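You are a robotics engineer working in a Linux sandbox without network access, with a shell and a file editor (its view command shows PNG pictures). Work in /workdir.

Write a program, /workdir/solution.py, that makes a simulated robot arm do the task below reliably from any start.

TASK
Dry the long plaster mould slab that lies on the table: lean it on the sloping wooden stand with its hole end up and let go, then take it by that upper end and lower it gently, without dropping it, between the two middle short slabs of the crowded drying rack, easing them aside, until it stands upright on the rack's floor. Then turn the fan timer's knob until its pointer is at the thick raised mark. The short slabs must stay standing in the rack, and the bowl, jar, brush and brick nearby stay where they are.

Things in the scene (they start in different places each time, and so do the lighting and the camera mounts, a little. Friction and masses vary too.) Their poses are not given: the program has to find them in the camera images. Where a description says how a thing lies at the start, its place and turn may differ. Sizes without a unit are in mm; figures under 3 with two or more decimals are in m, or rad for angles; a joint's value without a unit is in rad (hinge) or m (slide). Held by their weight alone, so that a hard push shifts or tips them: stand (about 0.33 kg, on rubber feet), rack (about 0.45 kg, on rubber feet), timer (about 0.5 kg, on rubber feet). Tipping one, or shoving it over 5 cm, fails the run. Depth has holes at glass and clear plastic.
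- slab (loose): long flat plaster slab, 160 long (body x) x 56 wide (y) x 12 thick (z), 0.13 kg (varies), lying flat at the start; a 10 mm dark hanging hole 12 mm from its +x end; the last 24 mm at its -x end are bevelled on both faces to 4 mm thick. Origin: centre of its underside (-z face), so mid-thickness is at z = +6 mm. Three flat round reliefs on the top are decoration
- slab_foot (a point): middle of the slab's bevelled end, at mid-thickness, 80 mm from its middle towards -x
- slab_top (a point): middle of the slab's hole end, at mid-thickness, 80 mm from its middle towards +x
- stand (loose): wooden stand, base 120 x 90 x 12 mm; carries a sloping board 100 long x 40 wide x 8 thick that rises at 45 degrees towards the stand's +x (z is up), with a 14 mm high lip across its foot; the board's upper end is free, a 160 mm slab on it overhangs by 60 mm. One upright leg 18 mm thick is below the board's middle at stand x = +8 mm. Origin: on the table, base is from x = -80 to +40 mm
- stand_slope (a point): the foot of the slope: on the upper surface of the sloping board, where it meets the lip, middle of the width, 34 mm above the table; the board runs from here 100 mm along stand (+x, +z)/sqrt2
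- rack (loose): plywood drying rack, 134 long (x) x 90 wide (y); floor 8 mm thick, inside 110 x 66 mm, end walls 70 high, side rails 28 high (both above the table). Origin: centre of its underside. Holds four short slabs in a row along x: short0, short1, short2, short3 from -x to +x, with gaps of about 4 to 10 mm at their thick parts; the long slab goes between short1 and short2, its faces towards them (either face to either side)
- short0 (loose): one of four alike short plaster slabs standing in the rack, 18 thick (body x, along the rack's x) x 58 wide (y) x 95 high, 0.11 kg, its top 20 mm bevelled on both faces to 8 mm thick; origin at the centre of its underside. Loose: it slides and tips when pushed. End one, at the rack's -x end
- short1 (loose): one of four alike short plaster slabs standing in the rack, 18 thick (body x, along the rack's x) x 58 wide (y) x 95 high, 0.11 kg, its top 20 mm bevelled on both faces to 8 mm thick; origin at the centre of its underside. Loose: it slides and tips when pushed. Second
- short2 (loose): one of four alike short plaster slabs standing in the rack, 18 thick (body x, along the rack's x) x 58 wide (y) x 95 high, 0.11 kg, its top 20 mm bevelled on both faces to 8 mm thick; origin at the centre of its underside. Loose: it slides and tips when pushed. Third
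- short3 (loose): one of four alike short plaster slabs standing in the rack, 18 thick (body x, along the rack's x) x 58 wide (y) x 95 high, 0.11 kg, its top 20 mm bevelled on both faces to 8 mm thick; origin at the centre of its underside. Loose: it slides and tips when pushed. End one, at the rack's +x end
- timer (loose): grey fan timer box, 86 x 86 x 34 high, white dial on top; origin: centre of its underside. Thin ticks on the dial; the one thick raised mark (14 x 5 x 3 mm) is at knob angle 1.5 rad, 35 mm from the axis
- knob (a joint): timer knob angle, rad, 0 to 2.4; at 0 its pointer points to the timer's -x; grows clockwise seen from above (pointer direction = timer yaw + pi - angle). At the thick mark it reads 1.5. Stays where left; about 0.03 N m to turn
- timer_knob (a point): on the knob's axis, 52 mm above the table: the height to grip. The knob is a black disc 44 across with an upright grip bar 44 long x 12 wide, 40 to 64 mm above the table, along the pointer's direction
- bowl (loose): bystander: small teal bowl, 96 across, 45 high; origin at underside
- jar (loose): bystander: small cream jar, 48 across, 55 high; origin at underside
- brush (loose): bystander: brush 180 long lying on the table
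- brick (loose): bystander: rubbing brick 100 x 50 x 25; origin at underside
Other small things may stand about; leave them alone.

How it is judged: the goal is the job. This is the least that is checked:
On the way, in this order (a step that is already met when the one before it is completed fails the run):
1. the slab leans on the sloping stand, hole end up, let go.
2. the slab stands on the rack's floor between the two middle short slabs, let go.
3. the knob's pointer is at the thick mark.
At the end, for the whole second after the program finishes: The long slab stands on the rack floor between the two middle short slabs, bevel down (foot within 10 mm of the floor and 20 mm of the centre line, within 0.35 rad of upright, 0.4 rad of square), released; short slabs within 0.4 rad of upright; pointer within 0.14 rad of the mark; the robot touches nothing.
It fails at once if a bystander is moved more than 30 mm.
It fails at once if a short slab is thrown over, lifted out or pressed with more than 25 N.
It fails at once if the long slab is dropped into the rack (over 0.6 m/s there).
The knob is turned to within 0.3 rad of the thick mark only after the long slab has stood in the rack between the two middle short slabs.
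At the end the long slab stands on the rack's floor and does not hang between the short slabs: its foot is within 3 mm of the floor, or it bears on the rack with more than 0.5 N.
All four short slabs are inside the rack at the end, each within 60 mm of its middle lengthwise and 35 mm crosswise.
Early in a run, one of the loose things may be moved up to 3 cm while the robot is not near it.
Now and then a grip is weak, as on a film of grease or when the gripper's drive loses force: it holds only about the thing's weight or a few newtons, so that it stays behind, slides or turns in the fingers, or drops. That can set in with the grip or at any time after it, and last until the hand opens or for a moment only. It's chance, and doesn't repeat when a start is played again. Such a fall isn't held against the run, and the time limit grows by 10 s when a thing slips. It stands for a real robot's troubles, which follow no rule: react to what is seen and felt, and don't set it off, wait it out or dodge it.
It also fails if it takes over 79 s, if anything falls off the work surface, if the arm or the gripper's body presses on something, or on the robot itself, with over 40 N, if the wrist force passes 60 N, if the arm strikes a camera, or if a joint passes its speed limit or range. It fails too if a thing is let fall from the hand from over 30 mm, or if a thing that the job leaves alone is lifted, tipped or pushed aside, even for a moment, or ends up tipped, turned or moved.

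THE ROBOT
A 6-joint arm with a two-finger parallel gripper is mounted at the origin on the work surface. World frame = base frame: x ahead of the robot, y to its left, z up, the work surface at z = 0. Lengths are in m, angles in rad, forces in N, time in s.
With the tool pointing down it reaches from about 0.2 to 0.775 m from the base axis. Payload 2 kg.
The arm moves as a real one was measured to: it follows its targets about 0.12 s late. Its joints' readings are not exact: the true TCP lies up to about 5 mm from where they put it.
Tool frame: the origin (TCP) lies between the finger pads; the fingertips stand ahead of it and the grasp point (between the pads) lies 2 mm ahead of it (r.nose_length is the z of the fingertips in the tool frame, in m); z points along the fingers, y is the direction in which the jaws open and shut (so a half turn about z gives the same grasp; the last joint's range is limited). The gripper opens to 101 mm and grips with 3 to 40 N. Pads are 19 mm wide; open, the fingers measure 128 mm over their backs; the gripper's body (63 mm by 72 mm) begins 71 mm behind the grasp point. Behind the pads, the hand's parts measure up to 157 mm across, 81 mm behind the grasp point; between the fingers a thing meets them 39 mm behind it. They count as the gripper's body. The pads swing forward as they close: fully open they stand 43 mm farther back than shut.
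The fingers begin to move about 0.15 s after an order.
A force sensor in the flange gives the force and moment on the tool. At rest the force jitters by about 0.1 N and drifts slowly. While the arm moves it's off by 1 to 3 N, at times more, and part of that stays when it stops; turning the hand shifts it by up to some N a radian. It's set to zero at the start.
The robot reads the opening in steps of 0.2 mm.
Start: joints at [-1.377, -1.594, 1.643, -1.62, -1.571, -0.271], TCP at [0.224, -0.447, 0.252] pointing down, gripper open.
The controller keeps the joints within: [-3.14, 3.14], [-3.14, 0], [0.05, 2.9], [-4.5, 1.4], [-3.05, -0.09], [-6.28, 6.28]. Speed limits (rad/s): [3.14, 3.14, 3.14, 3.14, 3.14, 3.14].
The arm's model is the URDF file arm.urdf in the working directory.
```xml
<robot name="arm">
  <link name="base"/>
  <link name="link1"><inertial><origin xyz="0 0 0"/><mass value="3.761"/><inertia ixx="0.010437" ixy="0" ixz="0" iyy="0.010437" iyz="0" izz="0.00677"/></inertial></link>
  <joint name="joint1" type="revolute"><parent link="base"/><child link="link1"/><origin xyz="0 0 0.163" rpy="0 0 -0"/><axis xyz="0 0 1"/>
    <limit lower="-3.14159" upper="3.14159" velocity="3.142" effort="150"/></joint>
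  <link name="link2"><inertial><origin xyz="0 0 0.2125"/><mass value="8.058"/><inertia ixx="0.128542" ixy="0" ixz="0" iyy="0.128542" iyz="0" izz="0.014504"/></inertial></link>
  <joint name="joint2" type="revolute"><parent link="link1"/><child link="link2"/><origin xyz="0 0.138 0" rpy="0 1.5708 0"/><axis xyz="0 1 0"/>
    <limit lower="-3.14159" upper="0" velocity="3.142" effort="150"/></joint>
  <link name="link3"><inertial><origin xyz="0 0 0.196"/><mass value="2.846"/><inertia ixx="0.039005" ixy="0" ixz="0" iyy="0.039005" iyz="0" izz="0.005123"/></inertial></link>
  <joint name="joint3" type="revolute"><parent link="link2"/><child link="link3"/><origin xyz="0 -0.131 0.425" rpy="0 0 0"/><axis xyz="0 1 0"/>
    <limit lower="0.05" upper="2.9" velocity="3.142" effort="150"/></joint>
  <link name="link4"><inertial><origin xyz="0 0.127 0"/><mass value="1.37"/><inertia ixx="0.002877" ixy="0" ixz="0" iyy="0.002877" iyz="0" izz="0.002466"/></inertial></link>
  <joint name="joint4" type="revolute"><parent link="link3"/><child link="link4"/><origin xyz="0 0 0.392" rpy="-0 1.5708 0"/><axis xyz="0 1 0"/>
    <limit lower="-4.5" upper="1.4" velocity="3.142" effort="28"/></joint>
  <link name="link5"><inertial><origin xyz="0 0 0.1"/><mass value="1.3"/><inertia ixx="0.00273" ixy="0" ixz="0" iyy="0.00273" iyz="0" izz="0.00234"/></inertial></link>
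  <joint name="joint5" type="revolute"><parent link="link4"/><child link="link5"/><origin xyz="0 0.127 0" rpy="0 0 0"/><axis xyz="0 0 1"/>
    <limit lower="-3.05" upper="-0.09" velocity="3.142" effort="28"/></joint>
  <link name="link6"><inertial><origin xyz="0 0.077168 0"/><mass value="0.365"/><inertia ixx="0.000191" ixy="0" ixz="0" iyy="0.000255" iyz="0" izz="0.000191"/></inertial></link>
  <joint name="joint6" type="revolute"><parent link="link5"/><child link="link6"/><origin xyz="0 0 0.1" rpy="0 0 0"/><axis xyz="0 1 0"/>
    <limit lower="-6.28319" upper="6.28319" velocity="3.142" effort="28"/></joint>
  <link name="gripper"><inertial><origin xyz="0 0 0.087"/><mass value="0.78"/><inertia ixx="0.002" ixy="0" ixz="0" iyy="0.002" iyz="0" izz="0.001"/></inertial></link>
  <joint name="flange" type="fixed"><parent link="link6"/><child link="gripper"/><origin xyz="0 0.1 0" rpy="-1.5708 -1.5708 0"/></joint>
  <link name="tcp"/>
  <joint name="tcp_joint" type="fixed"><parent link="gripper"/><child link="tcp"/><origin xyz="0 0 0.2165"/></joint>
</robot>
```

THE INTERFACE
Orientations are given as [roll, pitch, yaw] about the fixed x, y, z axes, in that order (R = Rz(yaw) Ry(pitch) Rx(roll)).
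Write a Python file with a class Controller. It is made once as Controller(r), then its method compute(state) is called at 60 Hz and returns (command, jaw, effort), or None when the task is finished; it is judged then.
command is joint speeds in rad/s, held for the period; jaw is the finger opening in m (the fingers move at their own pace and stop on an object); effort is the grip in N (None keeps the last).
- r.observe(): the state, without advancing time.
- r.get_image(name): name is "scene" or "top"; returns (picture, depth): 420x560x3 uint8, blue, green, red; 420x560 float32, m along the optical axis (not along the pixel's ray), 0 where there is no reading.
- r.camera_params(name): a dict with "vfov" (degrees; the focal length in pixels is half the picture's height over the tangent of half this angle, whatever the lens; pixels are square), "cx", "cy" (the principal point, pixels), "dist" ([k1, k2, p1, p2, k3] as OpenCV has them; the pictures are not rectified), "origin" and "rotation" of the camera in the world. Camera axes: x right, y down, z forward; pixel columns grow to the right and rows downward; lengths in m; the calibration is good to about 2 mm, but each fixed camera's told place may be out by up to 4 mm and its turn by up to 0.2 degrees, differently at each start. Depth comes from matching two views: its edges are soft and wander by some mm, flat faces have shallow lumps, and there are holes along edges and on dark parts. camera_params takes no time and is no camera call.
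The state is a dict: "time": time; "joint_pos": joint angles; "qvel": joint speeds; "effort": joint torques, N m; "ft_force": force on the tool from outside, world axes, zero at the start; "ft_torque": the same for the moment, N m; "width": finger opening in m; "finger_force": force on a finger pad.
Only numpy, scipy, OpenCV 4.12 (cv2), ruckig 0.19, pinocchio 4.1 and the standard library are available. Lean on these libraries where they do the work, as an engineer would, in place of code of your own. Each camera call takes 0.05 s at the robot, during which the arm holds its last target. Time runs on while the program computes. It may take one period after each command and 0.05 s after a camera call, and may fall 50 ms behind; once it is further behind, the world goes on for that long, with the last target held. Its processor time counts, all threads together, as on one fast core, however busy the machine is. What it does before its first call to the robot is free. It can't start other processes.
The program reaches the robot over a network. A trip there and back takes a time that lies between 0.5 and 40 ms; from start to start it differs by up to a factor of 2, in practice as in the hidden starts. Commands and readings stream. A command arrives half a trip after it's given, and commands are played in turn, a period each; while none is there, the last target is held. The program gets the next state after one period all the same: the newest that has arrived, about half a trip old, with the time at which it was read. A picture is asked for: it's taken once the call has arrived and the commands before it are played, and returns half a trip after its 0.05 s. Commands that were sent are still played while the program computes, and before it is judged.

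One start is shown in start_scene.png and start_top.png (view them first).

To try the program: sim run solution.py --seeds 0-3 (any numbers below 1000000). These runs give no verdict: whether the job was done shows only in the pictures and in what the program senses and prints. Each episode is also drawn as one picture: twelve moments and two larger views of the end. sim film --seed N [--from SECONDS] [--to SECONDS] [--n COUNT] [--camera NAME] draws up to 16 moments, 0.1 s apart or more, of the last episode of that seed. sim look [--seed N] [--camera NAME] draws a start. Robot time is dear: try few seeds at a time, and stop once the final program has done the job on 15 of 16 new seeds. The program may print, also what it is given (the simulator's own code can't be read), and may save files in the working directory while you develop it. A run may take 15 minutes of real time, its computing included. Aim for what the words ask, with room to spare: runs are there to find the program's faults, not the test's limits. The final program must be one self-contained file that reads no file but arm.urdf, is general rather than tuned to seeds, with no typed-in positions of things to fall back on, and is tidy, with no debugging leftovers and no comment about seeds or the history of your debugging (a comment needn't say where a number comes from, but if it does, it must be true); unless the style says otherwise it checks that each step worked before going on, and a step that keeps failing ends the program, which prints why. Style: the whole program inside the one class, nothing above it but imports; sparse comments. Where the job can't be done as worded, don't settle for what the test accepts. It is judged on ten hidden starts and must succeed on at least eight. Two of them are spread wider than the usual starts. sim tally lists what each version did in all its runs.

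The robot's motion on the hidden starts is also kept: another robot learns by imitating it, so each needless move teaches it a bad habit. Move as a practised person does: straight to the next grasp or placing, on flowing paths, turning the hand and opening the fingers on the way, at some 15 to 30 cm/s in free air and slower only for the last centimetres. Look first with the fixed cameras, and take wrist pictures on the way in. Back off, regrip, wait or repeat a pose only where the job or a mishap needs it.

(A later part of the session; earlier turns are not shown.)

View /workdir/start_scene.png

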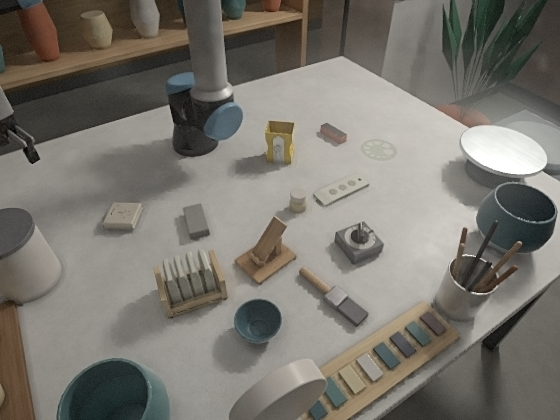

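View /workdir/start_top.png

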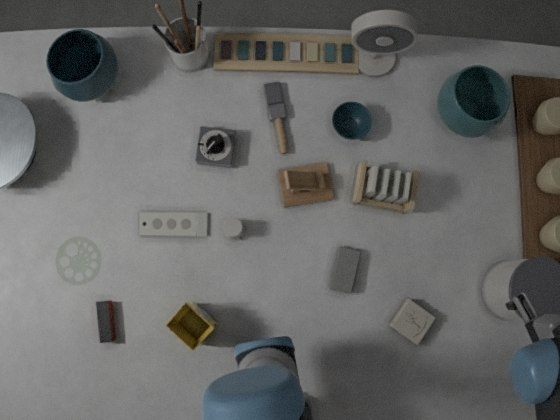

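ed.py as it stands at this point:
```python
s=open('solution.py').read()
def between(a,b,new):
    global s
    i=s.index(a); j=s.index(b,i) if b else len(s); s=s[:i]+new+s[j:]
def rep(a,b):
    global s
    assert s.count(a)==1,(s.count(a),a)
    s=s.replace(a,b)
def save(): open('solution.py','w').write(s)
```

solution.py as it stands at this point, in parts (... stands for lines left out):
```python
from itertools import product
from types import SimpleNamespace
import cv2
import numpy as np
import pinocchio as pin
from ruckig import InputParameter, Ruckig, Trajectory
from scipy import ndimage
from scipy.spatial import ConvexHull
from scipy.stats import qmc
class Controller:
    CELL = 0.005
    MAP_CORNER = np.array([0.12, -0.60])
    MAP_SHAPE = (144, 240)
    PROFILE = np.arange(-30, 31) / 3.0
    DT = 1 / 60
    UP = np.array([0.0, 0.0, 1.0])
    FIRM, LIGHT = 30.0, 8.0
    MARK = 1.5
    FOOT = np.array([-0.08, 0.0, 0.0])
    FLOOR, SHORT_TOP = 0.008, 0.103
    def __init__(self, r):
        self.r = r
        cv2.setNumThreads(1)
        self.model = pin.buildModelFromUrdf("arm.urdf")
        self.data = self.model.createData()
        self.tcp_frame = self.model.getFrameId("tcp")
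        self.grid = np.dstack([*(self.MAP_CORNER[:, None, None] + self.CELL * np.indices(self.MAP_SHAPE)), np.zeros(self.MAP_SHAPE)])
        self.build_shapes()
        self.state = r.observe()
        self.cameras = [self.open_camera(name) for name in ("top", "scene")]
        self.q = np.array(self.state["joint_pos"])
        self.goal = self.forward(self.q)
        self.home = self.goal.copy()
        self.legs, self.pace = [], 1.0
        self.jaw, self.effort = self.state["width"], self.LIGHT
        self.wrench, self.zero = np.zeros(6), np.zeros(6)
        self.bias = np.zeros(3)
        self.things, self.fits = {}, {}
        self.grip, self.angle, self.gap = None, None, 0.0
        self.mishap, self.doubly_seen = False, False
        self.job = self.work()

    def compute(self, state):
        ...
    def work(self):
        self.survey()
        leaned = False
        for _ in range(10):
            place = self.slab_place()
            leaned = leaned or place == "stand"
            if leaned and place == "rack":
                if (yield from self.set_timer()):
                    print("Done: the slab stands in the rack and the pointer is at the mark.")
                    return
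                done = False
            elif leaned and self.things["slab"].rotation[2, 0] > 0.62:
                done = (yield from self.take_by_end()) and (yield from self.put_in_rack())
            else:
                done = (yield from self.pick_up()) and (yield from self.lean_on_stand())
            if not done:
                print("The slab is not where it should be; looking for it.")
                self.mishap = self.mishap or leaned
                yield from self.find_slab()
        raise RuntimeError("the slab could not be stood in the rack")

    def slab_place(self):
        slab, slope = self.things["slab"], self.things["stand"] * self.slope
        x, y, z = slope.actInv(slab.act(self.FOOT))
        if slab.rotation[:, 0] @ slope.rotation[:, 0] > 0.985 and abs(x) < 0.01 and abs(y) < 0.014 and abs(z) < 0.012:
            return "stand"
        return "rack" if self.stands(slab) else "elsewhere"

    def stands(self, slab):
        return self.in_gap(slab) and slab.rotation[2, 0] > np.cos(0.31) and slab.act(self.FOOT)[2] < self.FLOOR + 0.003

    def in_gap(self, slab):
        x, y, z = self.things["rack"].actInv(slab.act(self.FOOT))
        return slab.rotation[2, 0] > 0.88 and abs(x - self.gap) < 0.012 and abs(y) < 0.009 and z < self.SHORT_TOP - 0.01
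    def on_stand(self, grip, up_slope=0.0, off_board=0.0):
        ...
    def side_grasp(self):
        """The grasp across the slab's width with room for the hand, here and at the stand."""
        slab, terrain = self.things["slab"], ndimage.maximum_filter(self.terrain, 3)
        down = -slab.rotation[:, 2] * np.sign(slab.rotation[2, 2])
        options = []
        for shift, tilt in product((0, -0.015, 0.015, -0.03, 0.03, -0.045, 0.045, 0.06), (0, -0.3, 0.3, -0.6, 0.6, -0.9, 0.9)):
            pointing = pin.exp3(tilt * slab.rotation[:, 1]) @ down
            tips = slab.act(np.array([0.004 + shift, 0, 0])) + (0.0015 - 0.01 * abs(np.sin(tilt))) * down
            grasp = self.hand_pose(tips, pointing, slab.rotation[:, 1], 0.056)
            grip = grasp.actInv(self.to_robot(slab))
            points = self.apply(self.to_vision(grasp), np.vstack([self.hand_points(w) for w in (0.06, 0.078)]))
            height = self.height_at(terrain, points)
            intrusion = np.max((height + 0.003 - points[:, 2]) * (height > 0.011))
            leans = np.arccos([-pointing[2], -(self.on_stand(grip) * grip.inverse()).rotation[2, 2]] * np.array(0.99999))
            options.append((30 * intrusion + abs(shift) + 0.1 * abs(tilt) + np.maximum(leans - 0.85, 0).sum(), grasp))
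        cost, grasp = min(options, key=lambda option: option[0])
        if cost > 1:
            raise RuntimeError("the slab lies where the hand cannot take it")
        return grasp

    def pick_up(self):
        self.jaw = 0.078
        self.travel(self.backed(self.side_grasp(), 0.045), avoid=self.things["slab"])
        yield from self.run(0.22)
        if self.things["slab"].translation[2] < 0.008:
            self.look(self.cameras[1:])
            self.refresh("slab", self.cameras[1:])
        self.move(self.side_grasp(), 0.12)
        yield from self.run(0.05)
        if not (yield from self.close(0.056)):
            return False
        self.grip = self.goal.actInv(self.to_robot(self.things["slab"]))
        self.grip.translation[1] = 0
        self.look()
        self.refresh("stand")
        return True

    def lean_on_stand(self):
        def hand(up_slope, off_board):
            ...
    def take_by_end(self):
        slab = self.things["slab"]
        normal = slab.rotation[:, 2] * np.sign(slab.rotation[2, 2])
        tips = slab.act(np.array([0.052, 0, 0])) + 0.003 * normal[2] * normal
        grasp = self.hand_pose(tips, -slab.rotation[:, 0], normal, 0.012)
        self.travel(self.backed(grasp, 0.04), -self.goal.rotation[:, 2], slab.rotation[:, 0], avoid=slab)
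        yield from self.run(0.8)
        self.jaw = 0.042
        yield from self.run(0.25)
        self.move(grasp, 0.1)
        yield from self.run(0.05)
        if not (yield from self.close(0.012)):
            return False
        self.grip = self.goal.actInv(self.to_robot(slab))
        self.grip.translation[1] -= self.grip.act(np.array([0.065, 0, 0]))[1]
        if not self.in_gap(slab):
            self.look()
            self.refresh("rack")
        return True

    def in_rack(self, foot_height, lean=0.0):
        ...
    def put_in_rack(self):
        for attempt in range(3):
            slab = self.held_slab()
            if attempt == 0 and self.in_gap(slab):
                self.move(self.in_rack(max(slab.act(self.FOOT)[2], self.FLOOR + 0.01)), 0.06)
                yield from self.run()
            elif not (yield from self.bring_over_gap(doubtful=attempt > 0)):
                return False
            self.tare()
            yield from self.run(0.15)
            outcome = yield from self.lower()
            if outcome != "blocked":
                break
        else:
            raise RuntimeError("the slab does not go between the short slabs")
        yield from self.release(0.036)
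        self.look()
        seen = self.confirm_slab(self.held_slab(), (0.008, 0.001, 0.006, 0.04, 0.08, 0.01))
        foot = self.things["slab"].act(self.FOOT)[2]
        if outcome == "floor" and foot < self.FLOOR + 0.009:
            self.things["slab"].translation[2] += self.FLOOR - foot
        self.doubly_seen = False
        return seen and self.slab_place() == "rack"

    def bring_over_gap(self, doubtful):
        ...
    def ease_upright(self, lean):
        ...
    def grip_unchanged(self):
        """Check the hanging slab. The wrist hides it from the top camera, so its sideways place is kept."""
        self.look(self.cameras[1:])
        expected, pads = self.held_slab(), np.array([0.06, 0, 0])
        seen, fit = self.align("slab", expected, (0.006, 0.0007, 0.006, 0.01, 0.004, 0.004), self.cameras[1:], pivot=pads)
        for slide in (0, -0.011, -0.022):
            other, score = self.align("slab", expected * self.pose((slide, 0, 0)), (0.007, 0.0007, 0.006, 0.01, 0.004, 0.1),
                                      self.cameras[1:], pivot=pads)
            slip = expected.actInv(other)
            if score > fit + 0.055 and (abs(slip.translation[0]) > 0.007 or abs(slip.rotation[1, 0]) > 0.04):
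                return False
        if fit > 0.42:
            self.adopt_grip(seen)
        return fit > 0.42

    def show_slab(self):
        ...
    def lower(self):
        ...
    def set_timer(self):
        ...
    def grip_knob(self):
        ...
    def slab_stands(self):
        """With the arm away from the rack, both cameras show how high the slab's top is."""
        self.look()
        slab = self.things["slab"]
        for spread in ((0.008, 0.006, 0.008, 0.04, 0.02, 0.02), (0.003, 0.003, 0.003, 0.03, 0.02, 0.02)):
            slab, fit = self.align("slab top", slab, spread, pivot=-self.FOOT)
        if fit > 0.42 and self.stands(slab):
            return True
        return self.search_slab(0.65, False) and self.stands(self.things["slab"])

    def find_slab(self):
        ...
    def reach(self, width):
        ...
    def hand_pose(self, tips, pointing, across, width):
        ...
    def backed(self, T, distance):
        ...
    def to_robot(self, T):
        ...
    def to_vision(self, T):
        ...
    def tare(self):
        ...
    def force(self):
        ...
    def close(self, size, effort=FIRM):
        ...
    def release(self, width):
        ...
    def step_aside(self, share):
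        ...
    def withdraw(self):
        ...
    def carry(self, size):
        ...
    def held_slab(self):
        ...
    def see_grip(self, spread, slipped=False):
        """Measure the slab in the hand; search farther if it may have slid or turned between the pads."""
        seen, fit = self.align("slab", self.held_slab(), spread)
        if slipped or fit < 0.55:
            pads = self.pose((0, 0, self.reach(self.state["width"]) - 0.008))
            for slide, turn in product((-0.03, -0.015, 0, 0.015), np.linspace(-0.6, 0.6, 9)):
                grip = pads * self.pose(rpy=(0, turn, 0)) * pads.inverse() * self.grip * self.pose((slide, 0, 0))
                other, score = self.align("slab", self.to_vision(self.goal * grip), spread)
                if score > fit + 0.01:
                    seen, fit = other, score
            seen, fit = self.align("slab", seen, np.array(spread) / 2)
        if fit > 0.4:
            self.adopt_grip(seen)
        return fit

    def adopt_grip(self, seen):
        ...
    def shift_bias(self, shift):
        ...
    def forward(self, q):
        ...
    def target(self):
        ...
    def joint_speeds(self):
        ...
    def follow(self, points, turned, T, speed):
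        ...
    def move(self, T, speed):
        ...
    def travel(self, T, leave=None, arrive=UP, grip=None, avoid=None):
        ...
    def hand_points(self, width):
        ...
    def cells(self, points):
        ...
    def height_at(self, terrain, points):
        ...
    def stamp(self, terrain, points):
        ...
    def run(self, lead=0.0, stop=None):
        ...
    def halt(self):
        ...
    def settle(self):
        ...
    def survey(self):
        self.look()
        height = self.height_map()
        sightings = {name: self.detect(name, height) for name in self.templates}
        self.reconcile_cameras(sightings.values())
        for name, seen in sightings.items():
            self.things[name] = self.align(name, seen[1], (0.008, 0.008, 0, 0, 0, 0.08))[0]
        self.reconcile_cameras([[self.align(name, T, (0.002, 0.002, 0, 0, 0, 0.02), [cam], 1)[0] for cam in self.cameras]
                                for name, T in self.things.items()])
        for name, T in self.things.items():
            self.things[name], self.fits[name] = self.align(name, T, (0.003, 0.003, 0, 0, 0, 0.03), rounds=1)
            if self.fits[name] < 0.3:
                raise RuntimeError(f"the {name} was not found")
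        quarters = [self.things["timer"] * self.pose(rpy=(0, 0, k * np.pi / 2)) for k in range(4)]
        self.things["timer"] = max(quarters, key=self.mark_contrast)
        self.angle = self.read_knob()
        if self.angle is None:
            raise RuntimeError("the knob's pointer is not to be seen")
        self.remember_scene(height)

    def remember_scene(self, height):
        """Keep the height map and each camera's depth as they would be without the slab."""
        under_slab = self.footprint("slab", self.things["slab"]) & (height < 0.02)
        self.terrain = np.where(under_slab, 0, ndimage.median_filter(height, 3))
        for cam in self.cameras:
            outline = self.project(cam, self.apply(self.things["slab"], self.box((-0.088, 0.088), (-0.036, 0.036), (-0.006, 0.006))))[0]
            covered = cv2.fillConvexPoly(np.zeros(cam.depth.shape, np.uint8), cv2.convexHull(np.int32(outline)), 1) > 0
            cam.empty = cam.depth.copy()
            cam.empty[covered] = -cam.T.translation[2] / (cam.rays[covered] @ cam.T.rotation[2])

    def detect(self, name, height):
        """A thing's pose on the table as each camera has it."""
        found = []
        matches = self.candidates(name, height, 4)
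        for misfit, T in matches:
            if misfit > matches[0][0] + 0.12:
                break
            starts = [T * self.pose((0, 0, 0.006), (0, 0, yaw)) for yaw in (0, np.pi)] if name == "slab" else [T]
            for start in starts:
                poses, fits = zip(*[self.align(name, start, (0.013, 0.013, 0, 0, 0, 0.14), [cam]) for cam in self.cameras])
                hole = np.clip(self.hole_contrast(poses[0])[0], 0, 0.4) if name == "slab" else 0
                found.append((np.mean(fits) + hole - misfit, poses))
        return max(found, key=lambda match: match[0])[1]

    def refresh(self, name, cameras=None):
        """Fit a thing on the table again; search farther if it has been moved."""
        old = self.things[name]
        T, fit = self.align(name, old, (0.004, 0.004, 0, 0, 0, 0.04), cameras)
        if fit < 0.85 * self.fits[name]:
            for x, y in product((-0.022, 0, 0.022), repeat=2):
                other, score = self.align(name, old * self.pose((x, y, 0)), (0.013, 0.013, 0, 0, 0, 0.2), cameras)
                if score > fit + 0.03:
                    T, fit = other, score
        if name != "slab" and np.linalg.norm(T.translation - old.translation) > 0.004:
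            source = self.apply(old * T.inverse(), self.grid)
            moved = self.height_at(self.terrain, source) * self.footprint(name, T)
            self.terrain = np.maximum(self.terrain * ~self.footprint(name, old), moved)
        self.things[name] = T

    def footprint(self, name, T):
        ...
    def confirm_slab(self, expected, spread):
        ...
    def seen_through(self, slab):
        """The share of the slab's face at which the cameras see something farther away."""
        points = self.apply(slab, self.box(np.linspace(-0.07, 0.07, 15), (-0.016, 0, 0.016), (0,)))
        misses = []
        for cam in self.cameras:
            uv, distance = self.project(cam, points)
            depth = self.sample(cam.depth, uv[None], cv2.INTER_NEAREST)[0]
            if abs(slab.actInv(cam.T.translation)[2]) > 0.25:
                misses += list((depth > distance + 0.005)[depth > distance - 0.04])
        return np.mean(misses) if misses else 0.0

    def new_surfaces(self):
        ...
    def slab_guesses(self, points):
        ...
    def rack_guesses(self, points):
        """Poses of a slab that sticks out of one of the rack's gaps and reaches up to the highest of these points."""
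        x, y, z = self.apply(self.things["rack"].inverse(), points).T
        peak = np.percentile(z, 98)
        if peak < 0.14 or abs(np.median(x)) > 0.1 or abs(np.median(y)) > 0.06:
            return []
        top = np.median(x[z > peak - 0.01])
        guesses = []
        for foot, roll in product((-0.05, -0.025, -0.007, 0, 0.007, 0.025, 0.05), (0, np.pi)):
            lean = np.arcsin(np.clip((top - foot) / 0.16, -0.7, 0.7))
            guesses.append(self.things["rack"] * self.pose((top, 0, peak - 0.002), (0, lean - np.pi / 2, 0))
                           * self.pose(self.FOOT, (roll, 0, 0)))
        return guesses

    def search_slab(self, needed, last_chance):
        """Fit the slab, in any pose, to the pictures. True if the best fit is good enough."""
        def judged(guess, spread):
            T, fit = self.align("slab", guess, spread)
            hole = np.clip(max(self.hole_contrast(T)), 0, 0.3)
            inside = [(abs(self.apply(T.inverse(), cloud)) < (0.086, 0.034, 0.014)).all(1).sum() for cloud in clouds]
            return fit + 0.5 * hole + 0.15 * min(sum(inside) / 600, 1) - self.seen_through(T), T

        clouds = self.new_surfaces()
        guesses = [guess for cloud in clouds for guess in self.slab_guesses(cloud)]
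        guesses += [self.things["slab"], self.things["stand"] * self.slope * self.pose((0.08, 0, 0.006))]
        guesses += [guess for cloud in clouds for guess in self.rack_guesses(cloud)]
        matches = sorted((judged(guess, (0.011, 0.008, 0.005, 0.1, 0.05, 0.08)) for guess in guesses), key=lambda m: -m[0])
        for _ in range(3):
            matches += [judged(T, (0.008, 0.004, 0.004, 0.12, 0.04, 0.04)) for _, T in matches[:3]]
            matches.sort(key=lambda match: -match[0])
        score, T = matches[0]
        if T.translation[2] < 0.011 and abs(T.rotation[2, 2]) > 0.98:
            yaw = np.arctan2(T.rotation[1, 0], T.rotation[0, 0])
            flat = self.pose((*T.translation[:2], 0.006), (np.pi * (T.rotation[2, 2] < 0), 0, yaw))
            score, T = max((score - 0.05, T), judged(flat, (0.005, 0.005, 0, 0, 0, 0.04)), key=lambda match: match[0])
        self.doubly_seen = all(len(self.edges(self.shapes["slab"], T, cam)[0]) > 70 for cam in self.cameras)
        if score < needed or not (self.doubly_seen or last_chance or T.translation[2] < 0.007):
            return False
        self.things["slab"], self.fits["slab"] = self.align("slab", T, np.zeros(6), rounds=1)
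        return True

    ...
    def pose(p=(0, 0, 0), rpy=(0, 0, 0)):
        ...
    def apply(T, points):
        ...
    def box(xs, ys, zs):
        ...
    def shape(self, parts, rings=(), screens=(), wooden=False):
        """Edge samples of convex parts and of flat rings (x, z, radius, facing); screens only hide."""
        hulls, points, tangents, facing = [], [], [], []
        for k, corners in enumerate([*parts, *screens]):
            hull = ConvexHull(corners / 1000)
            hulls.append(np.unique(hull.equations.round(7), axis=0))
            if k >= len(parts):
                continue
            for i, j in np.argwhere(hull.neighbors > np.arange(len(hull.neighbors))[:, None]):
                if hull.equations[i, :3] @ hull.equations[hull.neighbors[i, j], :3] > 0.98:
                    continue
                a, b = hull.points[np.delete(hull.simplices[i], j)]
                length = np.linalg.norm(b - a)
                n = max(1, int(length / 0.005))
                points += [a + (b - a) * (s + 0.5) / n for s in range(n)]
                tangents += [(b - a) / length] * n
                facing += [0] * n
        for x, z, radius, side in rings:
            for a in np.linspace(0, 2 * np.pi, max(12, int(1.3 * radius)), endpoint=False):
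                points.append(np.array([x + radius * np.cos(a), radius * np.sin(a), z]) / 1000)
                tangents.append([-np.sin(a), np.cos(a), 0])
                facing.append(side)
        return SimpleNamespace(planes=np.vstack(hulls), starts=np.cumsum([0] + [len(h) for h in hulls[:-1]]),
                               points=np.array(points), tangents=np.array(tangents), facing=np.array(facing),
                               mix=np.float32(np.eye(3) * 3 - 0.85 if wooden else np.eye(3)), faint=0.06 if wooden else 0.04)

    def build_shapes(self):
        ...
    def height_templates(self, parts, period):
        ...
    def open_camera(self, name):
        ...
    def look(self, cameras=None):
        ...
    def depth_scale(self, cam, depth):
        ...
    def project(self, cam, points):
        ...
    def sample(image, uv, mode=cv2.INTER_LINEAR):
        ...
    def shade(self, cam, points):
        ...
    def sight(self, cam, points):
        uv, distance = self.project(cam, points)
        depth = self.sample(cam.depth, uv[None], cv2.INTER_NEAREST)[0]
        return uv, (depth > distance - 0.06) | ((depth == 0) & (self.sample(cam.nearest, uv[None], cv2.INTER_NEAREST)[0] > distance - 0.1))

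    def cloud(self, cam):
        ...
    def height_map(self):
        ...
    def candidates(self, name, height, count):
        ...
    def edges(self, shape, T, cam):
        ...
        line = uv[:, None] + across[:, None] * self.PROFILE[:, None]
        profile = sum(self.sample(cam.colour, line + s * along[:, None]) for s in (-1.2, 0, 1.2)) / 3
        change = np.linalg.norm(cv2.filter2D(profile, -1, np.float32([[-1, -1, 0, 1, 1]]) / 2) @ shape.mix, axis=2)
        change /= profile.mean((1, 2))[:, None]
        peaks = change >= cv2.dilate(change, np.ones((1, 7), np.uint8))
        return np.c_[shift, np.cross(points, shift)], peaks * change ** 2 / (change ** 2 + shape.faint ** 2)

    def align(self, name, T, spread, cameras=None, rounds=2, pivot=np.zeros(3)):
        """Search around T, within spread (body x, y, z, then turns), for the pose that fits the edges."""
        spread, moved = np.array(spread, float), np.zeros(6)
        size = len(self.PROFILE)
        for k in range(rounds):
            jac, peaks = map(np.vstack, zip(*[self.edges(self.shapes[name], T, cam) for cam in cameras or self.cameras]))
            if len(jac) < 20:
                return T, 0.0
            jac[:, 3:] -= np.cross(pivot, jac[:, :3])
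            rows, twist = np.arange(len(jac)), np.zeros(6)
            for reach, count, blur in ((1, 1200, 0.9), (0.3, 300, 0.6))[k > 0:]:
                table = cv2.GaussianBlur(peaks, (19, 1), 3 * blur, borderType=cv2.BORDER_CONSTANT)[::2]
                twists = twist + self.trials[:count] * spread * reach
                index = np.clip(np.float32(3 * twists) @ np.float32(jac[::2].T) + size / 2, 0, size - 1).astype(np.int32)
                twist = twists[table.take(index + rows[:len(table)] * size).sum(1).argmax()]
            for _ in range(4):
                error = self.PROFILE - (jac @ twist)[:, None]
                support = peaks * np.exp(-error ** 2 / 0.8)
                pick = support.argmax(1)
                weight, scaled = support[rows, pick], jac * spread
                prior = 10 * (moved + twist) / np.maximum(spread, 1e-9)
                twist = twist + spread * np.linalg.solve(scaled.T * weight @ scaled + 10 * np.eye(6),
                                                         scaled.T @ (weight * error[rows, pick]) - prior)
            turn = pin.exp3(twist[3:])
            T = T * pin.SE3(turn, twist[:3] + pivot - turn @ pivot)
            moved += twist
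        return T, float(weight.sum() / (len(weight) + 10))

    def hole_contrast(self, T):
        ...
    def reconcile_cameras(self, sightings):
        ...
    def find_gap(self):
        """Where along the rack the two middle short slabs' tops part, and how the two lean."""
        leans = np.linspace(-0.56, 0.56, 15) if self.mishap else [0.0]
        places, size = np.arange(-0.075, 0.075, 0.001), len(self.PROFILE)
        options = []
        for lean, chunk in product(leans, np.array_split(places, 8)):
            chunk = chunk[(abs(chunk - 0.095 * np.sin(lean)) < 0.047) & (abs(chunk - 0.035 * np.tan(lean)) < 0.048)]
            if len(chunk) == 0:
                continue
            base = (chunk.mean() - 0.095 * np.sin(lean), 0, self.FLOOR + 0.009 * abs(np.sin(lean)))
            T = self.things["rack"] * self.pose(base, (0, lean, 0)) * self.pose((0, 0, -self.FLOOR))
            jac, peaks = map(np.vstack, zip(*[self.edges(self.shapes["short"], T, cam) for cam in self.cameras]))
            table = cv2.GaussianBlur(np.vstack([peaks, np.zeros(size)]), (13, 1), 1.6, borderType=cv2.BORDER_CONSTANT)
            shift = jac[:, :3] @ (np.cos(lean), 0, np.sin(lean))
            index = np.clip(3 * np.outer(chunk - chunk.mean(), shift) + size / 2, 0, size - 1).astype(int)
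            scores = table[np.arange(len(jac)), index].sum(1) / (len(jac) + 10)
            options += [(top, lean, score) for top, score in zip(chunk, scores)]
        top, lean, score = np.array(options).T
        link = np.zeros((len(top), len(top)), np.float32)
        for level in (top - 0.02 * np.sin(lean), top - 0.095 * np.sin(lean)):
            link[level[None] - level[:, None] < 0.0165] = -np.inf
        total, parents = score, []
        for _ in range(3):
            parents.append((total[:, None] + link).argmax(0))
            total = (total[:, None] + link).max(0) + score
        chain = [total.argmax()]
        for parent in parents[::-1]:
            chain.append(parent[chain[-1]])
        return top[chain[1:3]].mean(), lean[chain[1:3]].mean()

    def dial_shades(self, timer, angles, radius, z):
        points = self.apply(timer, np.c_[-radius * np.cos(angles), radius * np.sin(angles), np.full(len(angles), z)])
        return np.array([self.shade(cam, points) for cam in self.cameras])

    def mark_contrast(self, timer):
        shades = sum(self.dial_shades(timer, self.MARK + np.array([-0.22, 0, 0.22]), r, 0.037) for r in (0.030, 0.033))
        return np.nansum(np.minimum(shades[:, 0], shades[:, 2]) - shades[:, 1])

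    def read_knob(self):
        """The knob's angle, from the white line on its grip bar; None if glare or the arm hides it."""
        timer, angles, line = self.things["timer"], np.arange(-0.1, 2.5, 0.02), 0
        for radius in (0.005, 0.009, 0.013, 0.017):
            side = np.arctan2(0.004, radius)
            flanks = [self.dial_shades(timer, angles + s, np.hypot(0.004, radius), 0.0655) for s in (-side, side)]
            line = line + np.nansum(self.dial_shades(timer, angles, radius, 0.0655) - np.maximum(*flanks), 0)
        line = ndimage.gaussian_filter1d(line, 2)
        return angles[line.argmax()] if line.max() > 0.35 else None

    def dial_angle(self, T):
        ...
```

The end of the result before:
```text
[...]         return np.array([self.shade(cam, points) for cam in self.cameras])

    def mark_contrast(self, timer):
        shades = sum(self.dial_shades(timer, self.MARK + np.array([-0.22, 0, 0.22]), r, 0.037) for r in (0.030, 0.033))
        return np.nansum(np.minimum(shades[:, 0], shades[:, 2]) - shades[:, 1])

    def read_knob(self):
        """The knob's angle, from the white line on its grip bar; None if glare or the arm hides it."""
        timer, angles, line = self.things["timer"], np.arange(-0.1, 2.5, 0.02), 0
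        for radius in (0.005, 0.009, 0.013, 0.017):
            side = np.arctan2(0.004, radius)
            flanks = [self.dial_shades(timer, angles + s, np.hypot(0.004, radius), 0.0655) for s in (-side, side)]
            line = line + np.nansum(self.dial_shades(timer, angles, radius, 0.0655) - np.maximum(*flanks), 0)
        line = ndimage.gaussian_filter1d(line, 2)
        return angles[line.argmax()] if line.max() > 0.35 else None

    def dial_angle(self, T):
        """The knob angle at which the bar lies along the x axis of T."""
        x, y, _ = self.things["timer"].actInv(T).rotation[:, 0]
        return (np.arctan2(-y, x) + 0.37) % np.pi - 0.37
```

```bash
cd /workdir; python - <<'E'
from ed import *
between("    def slab_place(self):","    def stands(",'''    def leans(self, slab):
        seat = (self.things["stand"] * self.slope).actInv(slab)
        return seat.rotation[0, 0] > 0.985 and (abs(seat.act(self.FOOT)) < (0.01, 0.014, 0.012)).all()

''')
rep('''            place = self.slab_place()
            leaned = leaned or place == "stand"
            if leaned and place == "rack":
''','''            slab = self.things["slab"]
            leaned = leaned or self.leans(slab)
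            if leaned and self.stands(slab):
''')
rep('elif leaned and self.things["slab"].rotation[2, 0] > 0.62:','elif leaned and slab.rotation[2, 0] > 0.62:')
rep('return seen and self.slab_place() == "rack"','return seen and self.stands(self.things["slab"])')
rep('''        if score < needed or not (self.doubly_seen or last_chance or T.translation[2] < 0.007):
''','''        supported = T.translation[2] < 0.007 or self.leans(T)
        if score < needed or not (self.doubly_seen or supported or last_chance):
''')
rep("if score > fit + 0.03:","if score > max(fit + 0.03, 0.7 * self.fits[name]):")
rep("normal = slab.rotation[:, 2] * np.sign(slab.rotation[2, 2])","normal = slab.rotation[:, 2] * np.copysign(1, slab.rotation[2, 2])")
rep("down = -slab.rotation[:, 2] * np.sign(slab.rotation[2, 2])","down = -slab.rotation[:, 2] * np.copysign(1, slab.rotation[2, 2])")
rep("        self.grid = np.dstack([*(self.MAP_CORNER[:, None, None] + self.CELL * np.indices(self.MAP_SHAPE)), np.zeros(self.MAP_SHAPE)])\n",
"        x, y = self.MAP_CORNER[:, None, None] + self.CELL * np.indices(self.MAP_SHAPE)\n        self.grid = np.dstack([x, y, np.zeros_like(x)])\n")
rep("        self.bias = np.zeros(3)\n","        self.bias = np.zeros(3)  # a point as the cameras have it, less the same point as the arm has it\n")
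rep("        self.things, self.fits = {}, {}\n","        self.things, self.fits = {}, {}  # poses; the slab's is about its middle, at mid-thickness\n")
rep("        return self.in_gap(slab) and slab.rotation[2, 0] > np.cos(0.31) and slab.act(self.FOOT)[2] < self.FLOOR + 0.003",
"        upright = slab.rotation[2, 0] > np.cos(0.31)\n        return upright and self.in_gap(slab) and slab.act(self.FOOT)[2] < self.FLOOR + 0.003")
rep("        options = []\n        for shift, tilt in product((0, -0.015, 0.015, -0.03, 0.03, -0.045, 0.045, 0.06), (0, -0.3, 0.3, -0.6, 0.6, -0.9, 0.9)):",
"        hand = np.vstack([self.hand_points(width) for width in (0.06, 0.078)])\n        options = []\n        for shift, tilt in product(0.015 * np.arange(-3, 5), 0.3 * np.arange(-3, 4)):")
rep("np.vstack([self.hand_points(w) for w in (0.06, 0.078)]))","hand)")
between("            leans = np.arccos(","        cost, grasp = min",'''            placing = self.on_stand(grip) * grip.inverse()
            slants = np.arccos(np.clip([-pointing[2], -placing.rotation[2, 2]], -1, 1))
            options.append((30 * intrusion + abs(shift) + 0.1 * abs(tilt) + np.maximum(slants - 0.85, 0).sum(), grasp))
''')
between("        self.look(self.cameras[1:])\n        expected, pads","            slip = expected",'''        scene = self.cameras[1:]
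        self.look(scene)
        expected, pads = self.held_slab(), np.array([0.06, 0, 0])
        seen, fit = self.align("slab", expected, (0.006, 0.0007, 0.006, 0.01, 0.004, 0.004), scene, pivot=pads)
        for slide in (0, -0.011, -0.022):
            start = expected * self.pose((slide, 0, 0))
            other, score = self.align("slab", start, (0.007, 0.0007, 0.006, 0.01, 0.004, 0.1), scene, pivot=pads)
''')
rep('''        self.reconcile_cameras([[self.align(name, T, (0.002, 0.002, 0, 0, 0, 0.02), [cam], 1)[0] for cam in self.cameras]
                                for name, T in self.things.items()])''','''        self.reconcile_cameras([[self.align(name, T, (0.002, 0.002, 0, 0, 0, 0.02), [cam], 1)[0]
                                 for cam in self.cameras] for name, T in self.things.items()])''')
rep('''        for cam in self.cameras:
            outline = self.project(cam, self.apply(self.things["slab"], self.box((-0.088, 0.088), (-0.036, 0.036), (-0.006, 0.006))))[0]
            covered = cv2.fillConvexPoly(np.zeros(cam.depth.shape, np.uint8), cv2.convexHull(np.int32(outline)), 1) > 0
''','''        corners = self.apply(self.things["slab"], self.box((-0.088, 0.088), (-0.036, 0.036), (-0.006, 0.006)))
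        for cam in self.cameras:
            outline = cv2.convexHull(np.int32(self.project(cam, corners)[0]))
            covered = cv2.fillConvexPoly(np.zeros(cam.depth.shape, np.uint8), outline, 1) > 0
''')
rep('''                poses, fits = zip(*[self.align(name, start, (0.013, 0.013, 0, 0, 0, 0.14), [cam]) for cam in self.cameras])''','''                poses, fits = zip(*[self.align(name, start, (0.013, 0.013, 0, 0, 0, 0.14), [cam])
                                    for cam in self.cameras])''')
rep('''Poses of a slab that sticks out of one of the rack's gaps and reaches up to the highest of these points.''','''Poses of a slab that sticks out of one of the rack's gaps, up to the highest of these points.''')
rep('''        matches = sorted((judged(guess, (0.011, 0.008, 0.005, 0.1, 0.05, 0.08)) for guess in guesses), key=lambda m: -m[0])
        for _ in range(3):
            matches += [judged(T, (0.008, 0.004, 0.004, 0.12, 0.04, 0.04)) for _, T in matches[:3]]
            matches.sort(key=lambda match: -match[0])
        score, T = matches[0]
''','''        matches = [judged(guess, (0.011, 0.008, 0.005, 0.1, 0.05, 0.08)) for guess in guesses]
        for _ in range(3):
            matches.sort(key=lambda match: -match[0])
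            matches += [judged(T, (0.008, 0.004, 0.004, 0.12, 0.04, 0.04)) for _, T in matches[:3]]
        score, T = max(matches, key=lambda match: match[0])
''')
rep("if wooden else np.eye(3)), faint=","if wooden else np.eye(3)),\n                               faint=")
rep("        return uv, (depth > distance - 0.06) | ((depth == 0) & (self.sample(cam.nearest, uv[None], cv2.INTER_NEAREST)[0] > distance - 0.1))",
"        nearest = self.sample(cam.nearest, uv[None], cv2.INTER_NEAREST)[0]\n        return uv, np.where(depth > 0, depth > distance - 0.06, nearest > distance - 0.1)")
rep('''            jac, peaks = map(np.vstack, zip(*[self.edges(self.shapes[name], T, cam) for cam in cameras or self.cameras]))''','''            jac, peaks = self.all_edges(name, T, cameras or self.cameras)''')
rep('''            jac, peaks = map(np.vstack, zip(*[self.edges(self.shapes["short"], T, cam) for cam in self.cameras]))''','''            jac, peaks = self.all_edges("short", T, self.cameras)''')
rep("    def align(self",'''    def all_edges(self, name, T, cameras):
        return map(np.vstack, zip(*[self.edges(self.shapes[name], T, cam) for cam in cameras]))

    def align(self''')
rep('''                index = np.clip(np.float32(3 * twists) @ np.float32(jac[::2].T) + size / 2, 0, size - 1).astype(np.int32)''','''                shifts = np.float32(twists) @ np.float32(jac[::2].T)
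                index = np.clip(3 * shifts + size / 2, 0, size - 1).astype(np.int32)''')
rep("        if fit > 0.4:\n            self.adopt_grip(seen)\n        return fit\n","        if fit > 0.4:\n            self.adopt_grip(seen)\n")
save()
h=open('hook.py').read()
a=h.index("    def slab_place");b=h.index("    def read_knob")
h=h[:a]+h[b:]; open('hook.py','w').write(h)
E
awk 'length>120{print FNR": "$0}' solution.py; sim run solution.py --seeds 1000-1015 | sed 's/(forces smoothed.*limit)//' | grep -v printed:
```

```text
536:             path = (1 - s) ** 3 * a + 3 * s * (1 - s) ** 2 * out + 3 * s * s * (1 - s) * (b + last * arrive) + s ** 3 * b
698:                 for end, face in product((1, -1), repeat=2) for shift in ((0, -slack, slack) if slack > 0.008 else (0,))]
seed 1000: ran (23.37 s, 0.22 s of it while the program computed)
  peaks : {'wrist_N': 10.12, 'joint_speed': 0.44}
    Done: the slab stands in the rack and the pointer is at the mark.
seed 1001: ran (24.09 s, 0.28 s of it while the program computed)
  peaks : {'wrist_N': 9.5, 'joint_speed': 0.45}
    Done: the slab stands in the rack and the pointer is at the mark.
seed 1002: ran (23.09 s, 0.23 s of it while the program computed)
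  peaks : {'wrist_N': 11.32, 'joint_speed': 0.45}
    Done: the slab stands in the rack and the pointer is at the mark.
seed 1003: ran (23.8 s, 0.27 s of it while the program computed)
  peaks : {'wrist_N': 8.68, 'joint_speed': 0.45}
    Done: the slab stands in the rack and the pointer is at the mark.
seed 1004: ran (23.08 s, 0.22 s of it while the program computed)
  peaks : {'wrist_N': 8.94, 'joint_speed': 0.46}
    Done: the slab stands in the rack and the pointer is at the mark.
seed 1005: ran (24.43 s, 0.27 s of it while the program computed)
  peaks : {'wrist_N': 11.56, 'joint_speed': 0.45}
    Done: the slab stands in the rack and the pointer is at the mark.
seed 1006: ran (22.78 s, 0.28 s of it while the program computed)
  peaks : {'wrist_N': 10.85, 'joint_speed': 0.45}
    Done: the slab stands in the rack and the pointer is at the mark.
seed 1007: ran (24.79 s, 0.28 s of it while the program computed)
  peaks : {'wrist_N': 10.18, 'joint_speed': 0.45}
    Done: the slab stands in the rack and the pointer is at the mark.
seed 1008: ran (24.02 s, 0.28 s of it while the program computed)
  peaks : {'wrist_N': 7.98, 'joint_speed': 0.45}
    Done: the slab stands in the rack and the pointer is at the mark.
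seed 1009: ran (23.6 s, 0.22 s of it while the program computed)
  peaks : {'wrist_N': 10.31, 'joint_speed': 0.45}
    Done: the slab stands in the rack and the pointer is at the mark.
seed 1010: ran (23.85 s, 0.23 s of it while the program computed)
  peaks : {'wrist_N': 7.64, 'joint_speed': 0.45}
    Done: the slab stands in the rack and the pointer is at the mark.
seed 1011: ran (23.82 s, 0.22 s of it while the program computed)
  peaks : {'wrist_N': 9.85, 'joint_speed': 0.54}
    Done: the slab stands in the rack and the pointer is at the mark.
seed 1012: ran (23.52 s, 0.26 s of it while the program computed)
  peaks : {'wrist_N': 8.9, 'joint_speed': 0.45}
    Done: the slab stands in the rack and the pointer is at the mark.
seed 1013: ran (23.72 s, 0.25 s of it while the program computed)
  peaks : {'wrist_N': 10.26, 'joint_speed': 0.45}
    Done: the slab stands in the rack and the pointer is at the mark.
seed 1014: ran (24.31 s, 0.21 s of it while the program computed)
  peaks : {'wrist_N': 9.75, 'joint_speed': 0.45}
    Done: the slab stands in the rack and the pointer is at the mark.
seed 1015: ran (24.24 s, 0.28 s of it while the program computed)
  peaks : {'wrist_N': 10.94, 'joint_speed': 0.44}
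    Done: the slab stands in the rack and the pointer is at the mark.
seed 1000 drawn, picture: /workdir/pics/film_152_1000.png
seed 1001 drawn, picture: /workdir/pics/film_152_1001.png
seed 1002 drawn, picture: /workdir/pics/film_152_1002.png
seed 1003 drawn, picture: /workdir/pics/film_152_1003.png
seed 1004 drawn, picture: /workdir/pics/film_152_1004.png
seed 1005 drawn, picture: /workdir/pics/film_152_1005.png
seed 1006 drawn, picture: /workdir/pics/film_152_1006.png
seed 1007 drawn, picture: /workdir/pics/film_152_1007.png
seed 1008 drawn, picture: /workdir/pics/film_152_1008.png
seed 1009 drawn, picture: /workdir/pics/film_152_1009.png
seed 1010 drawn, picture: /workdir/pics/film_152_1010.png
seed 1011 drawn, picture: /workdir/pics/film_152_1011.png
seed 1012 drawn, picture: /workdir/pics/film_152_1012.png
seed 1013 drawn, picture: /workdir/pics/film_152_1013.png
seed 1014 drawn, picture: /workdir/pics/film_152_1014.png
seed 1015 drawn, picture: /workdir/pics/film_152_1015.png
16 run
```

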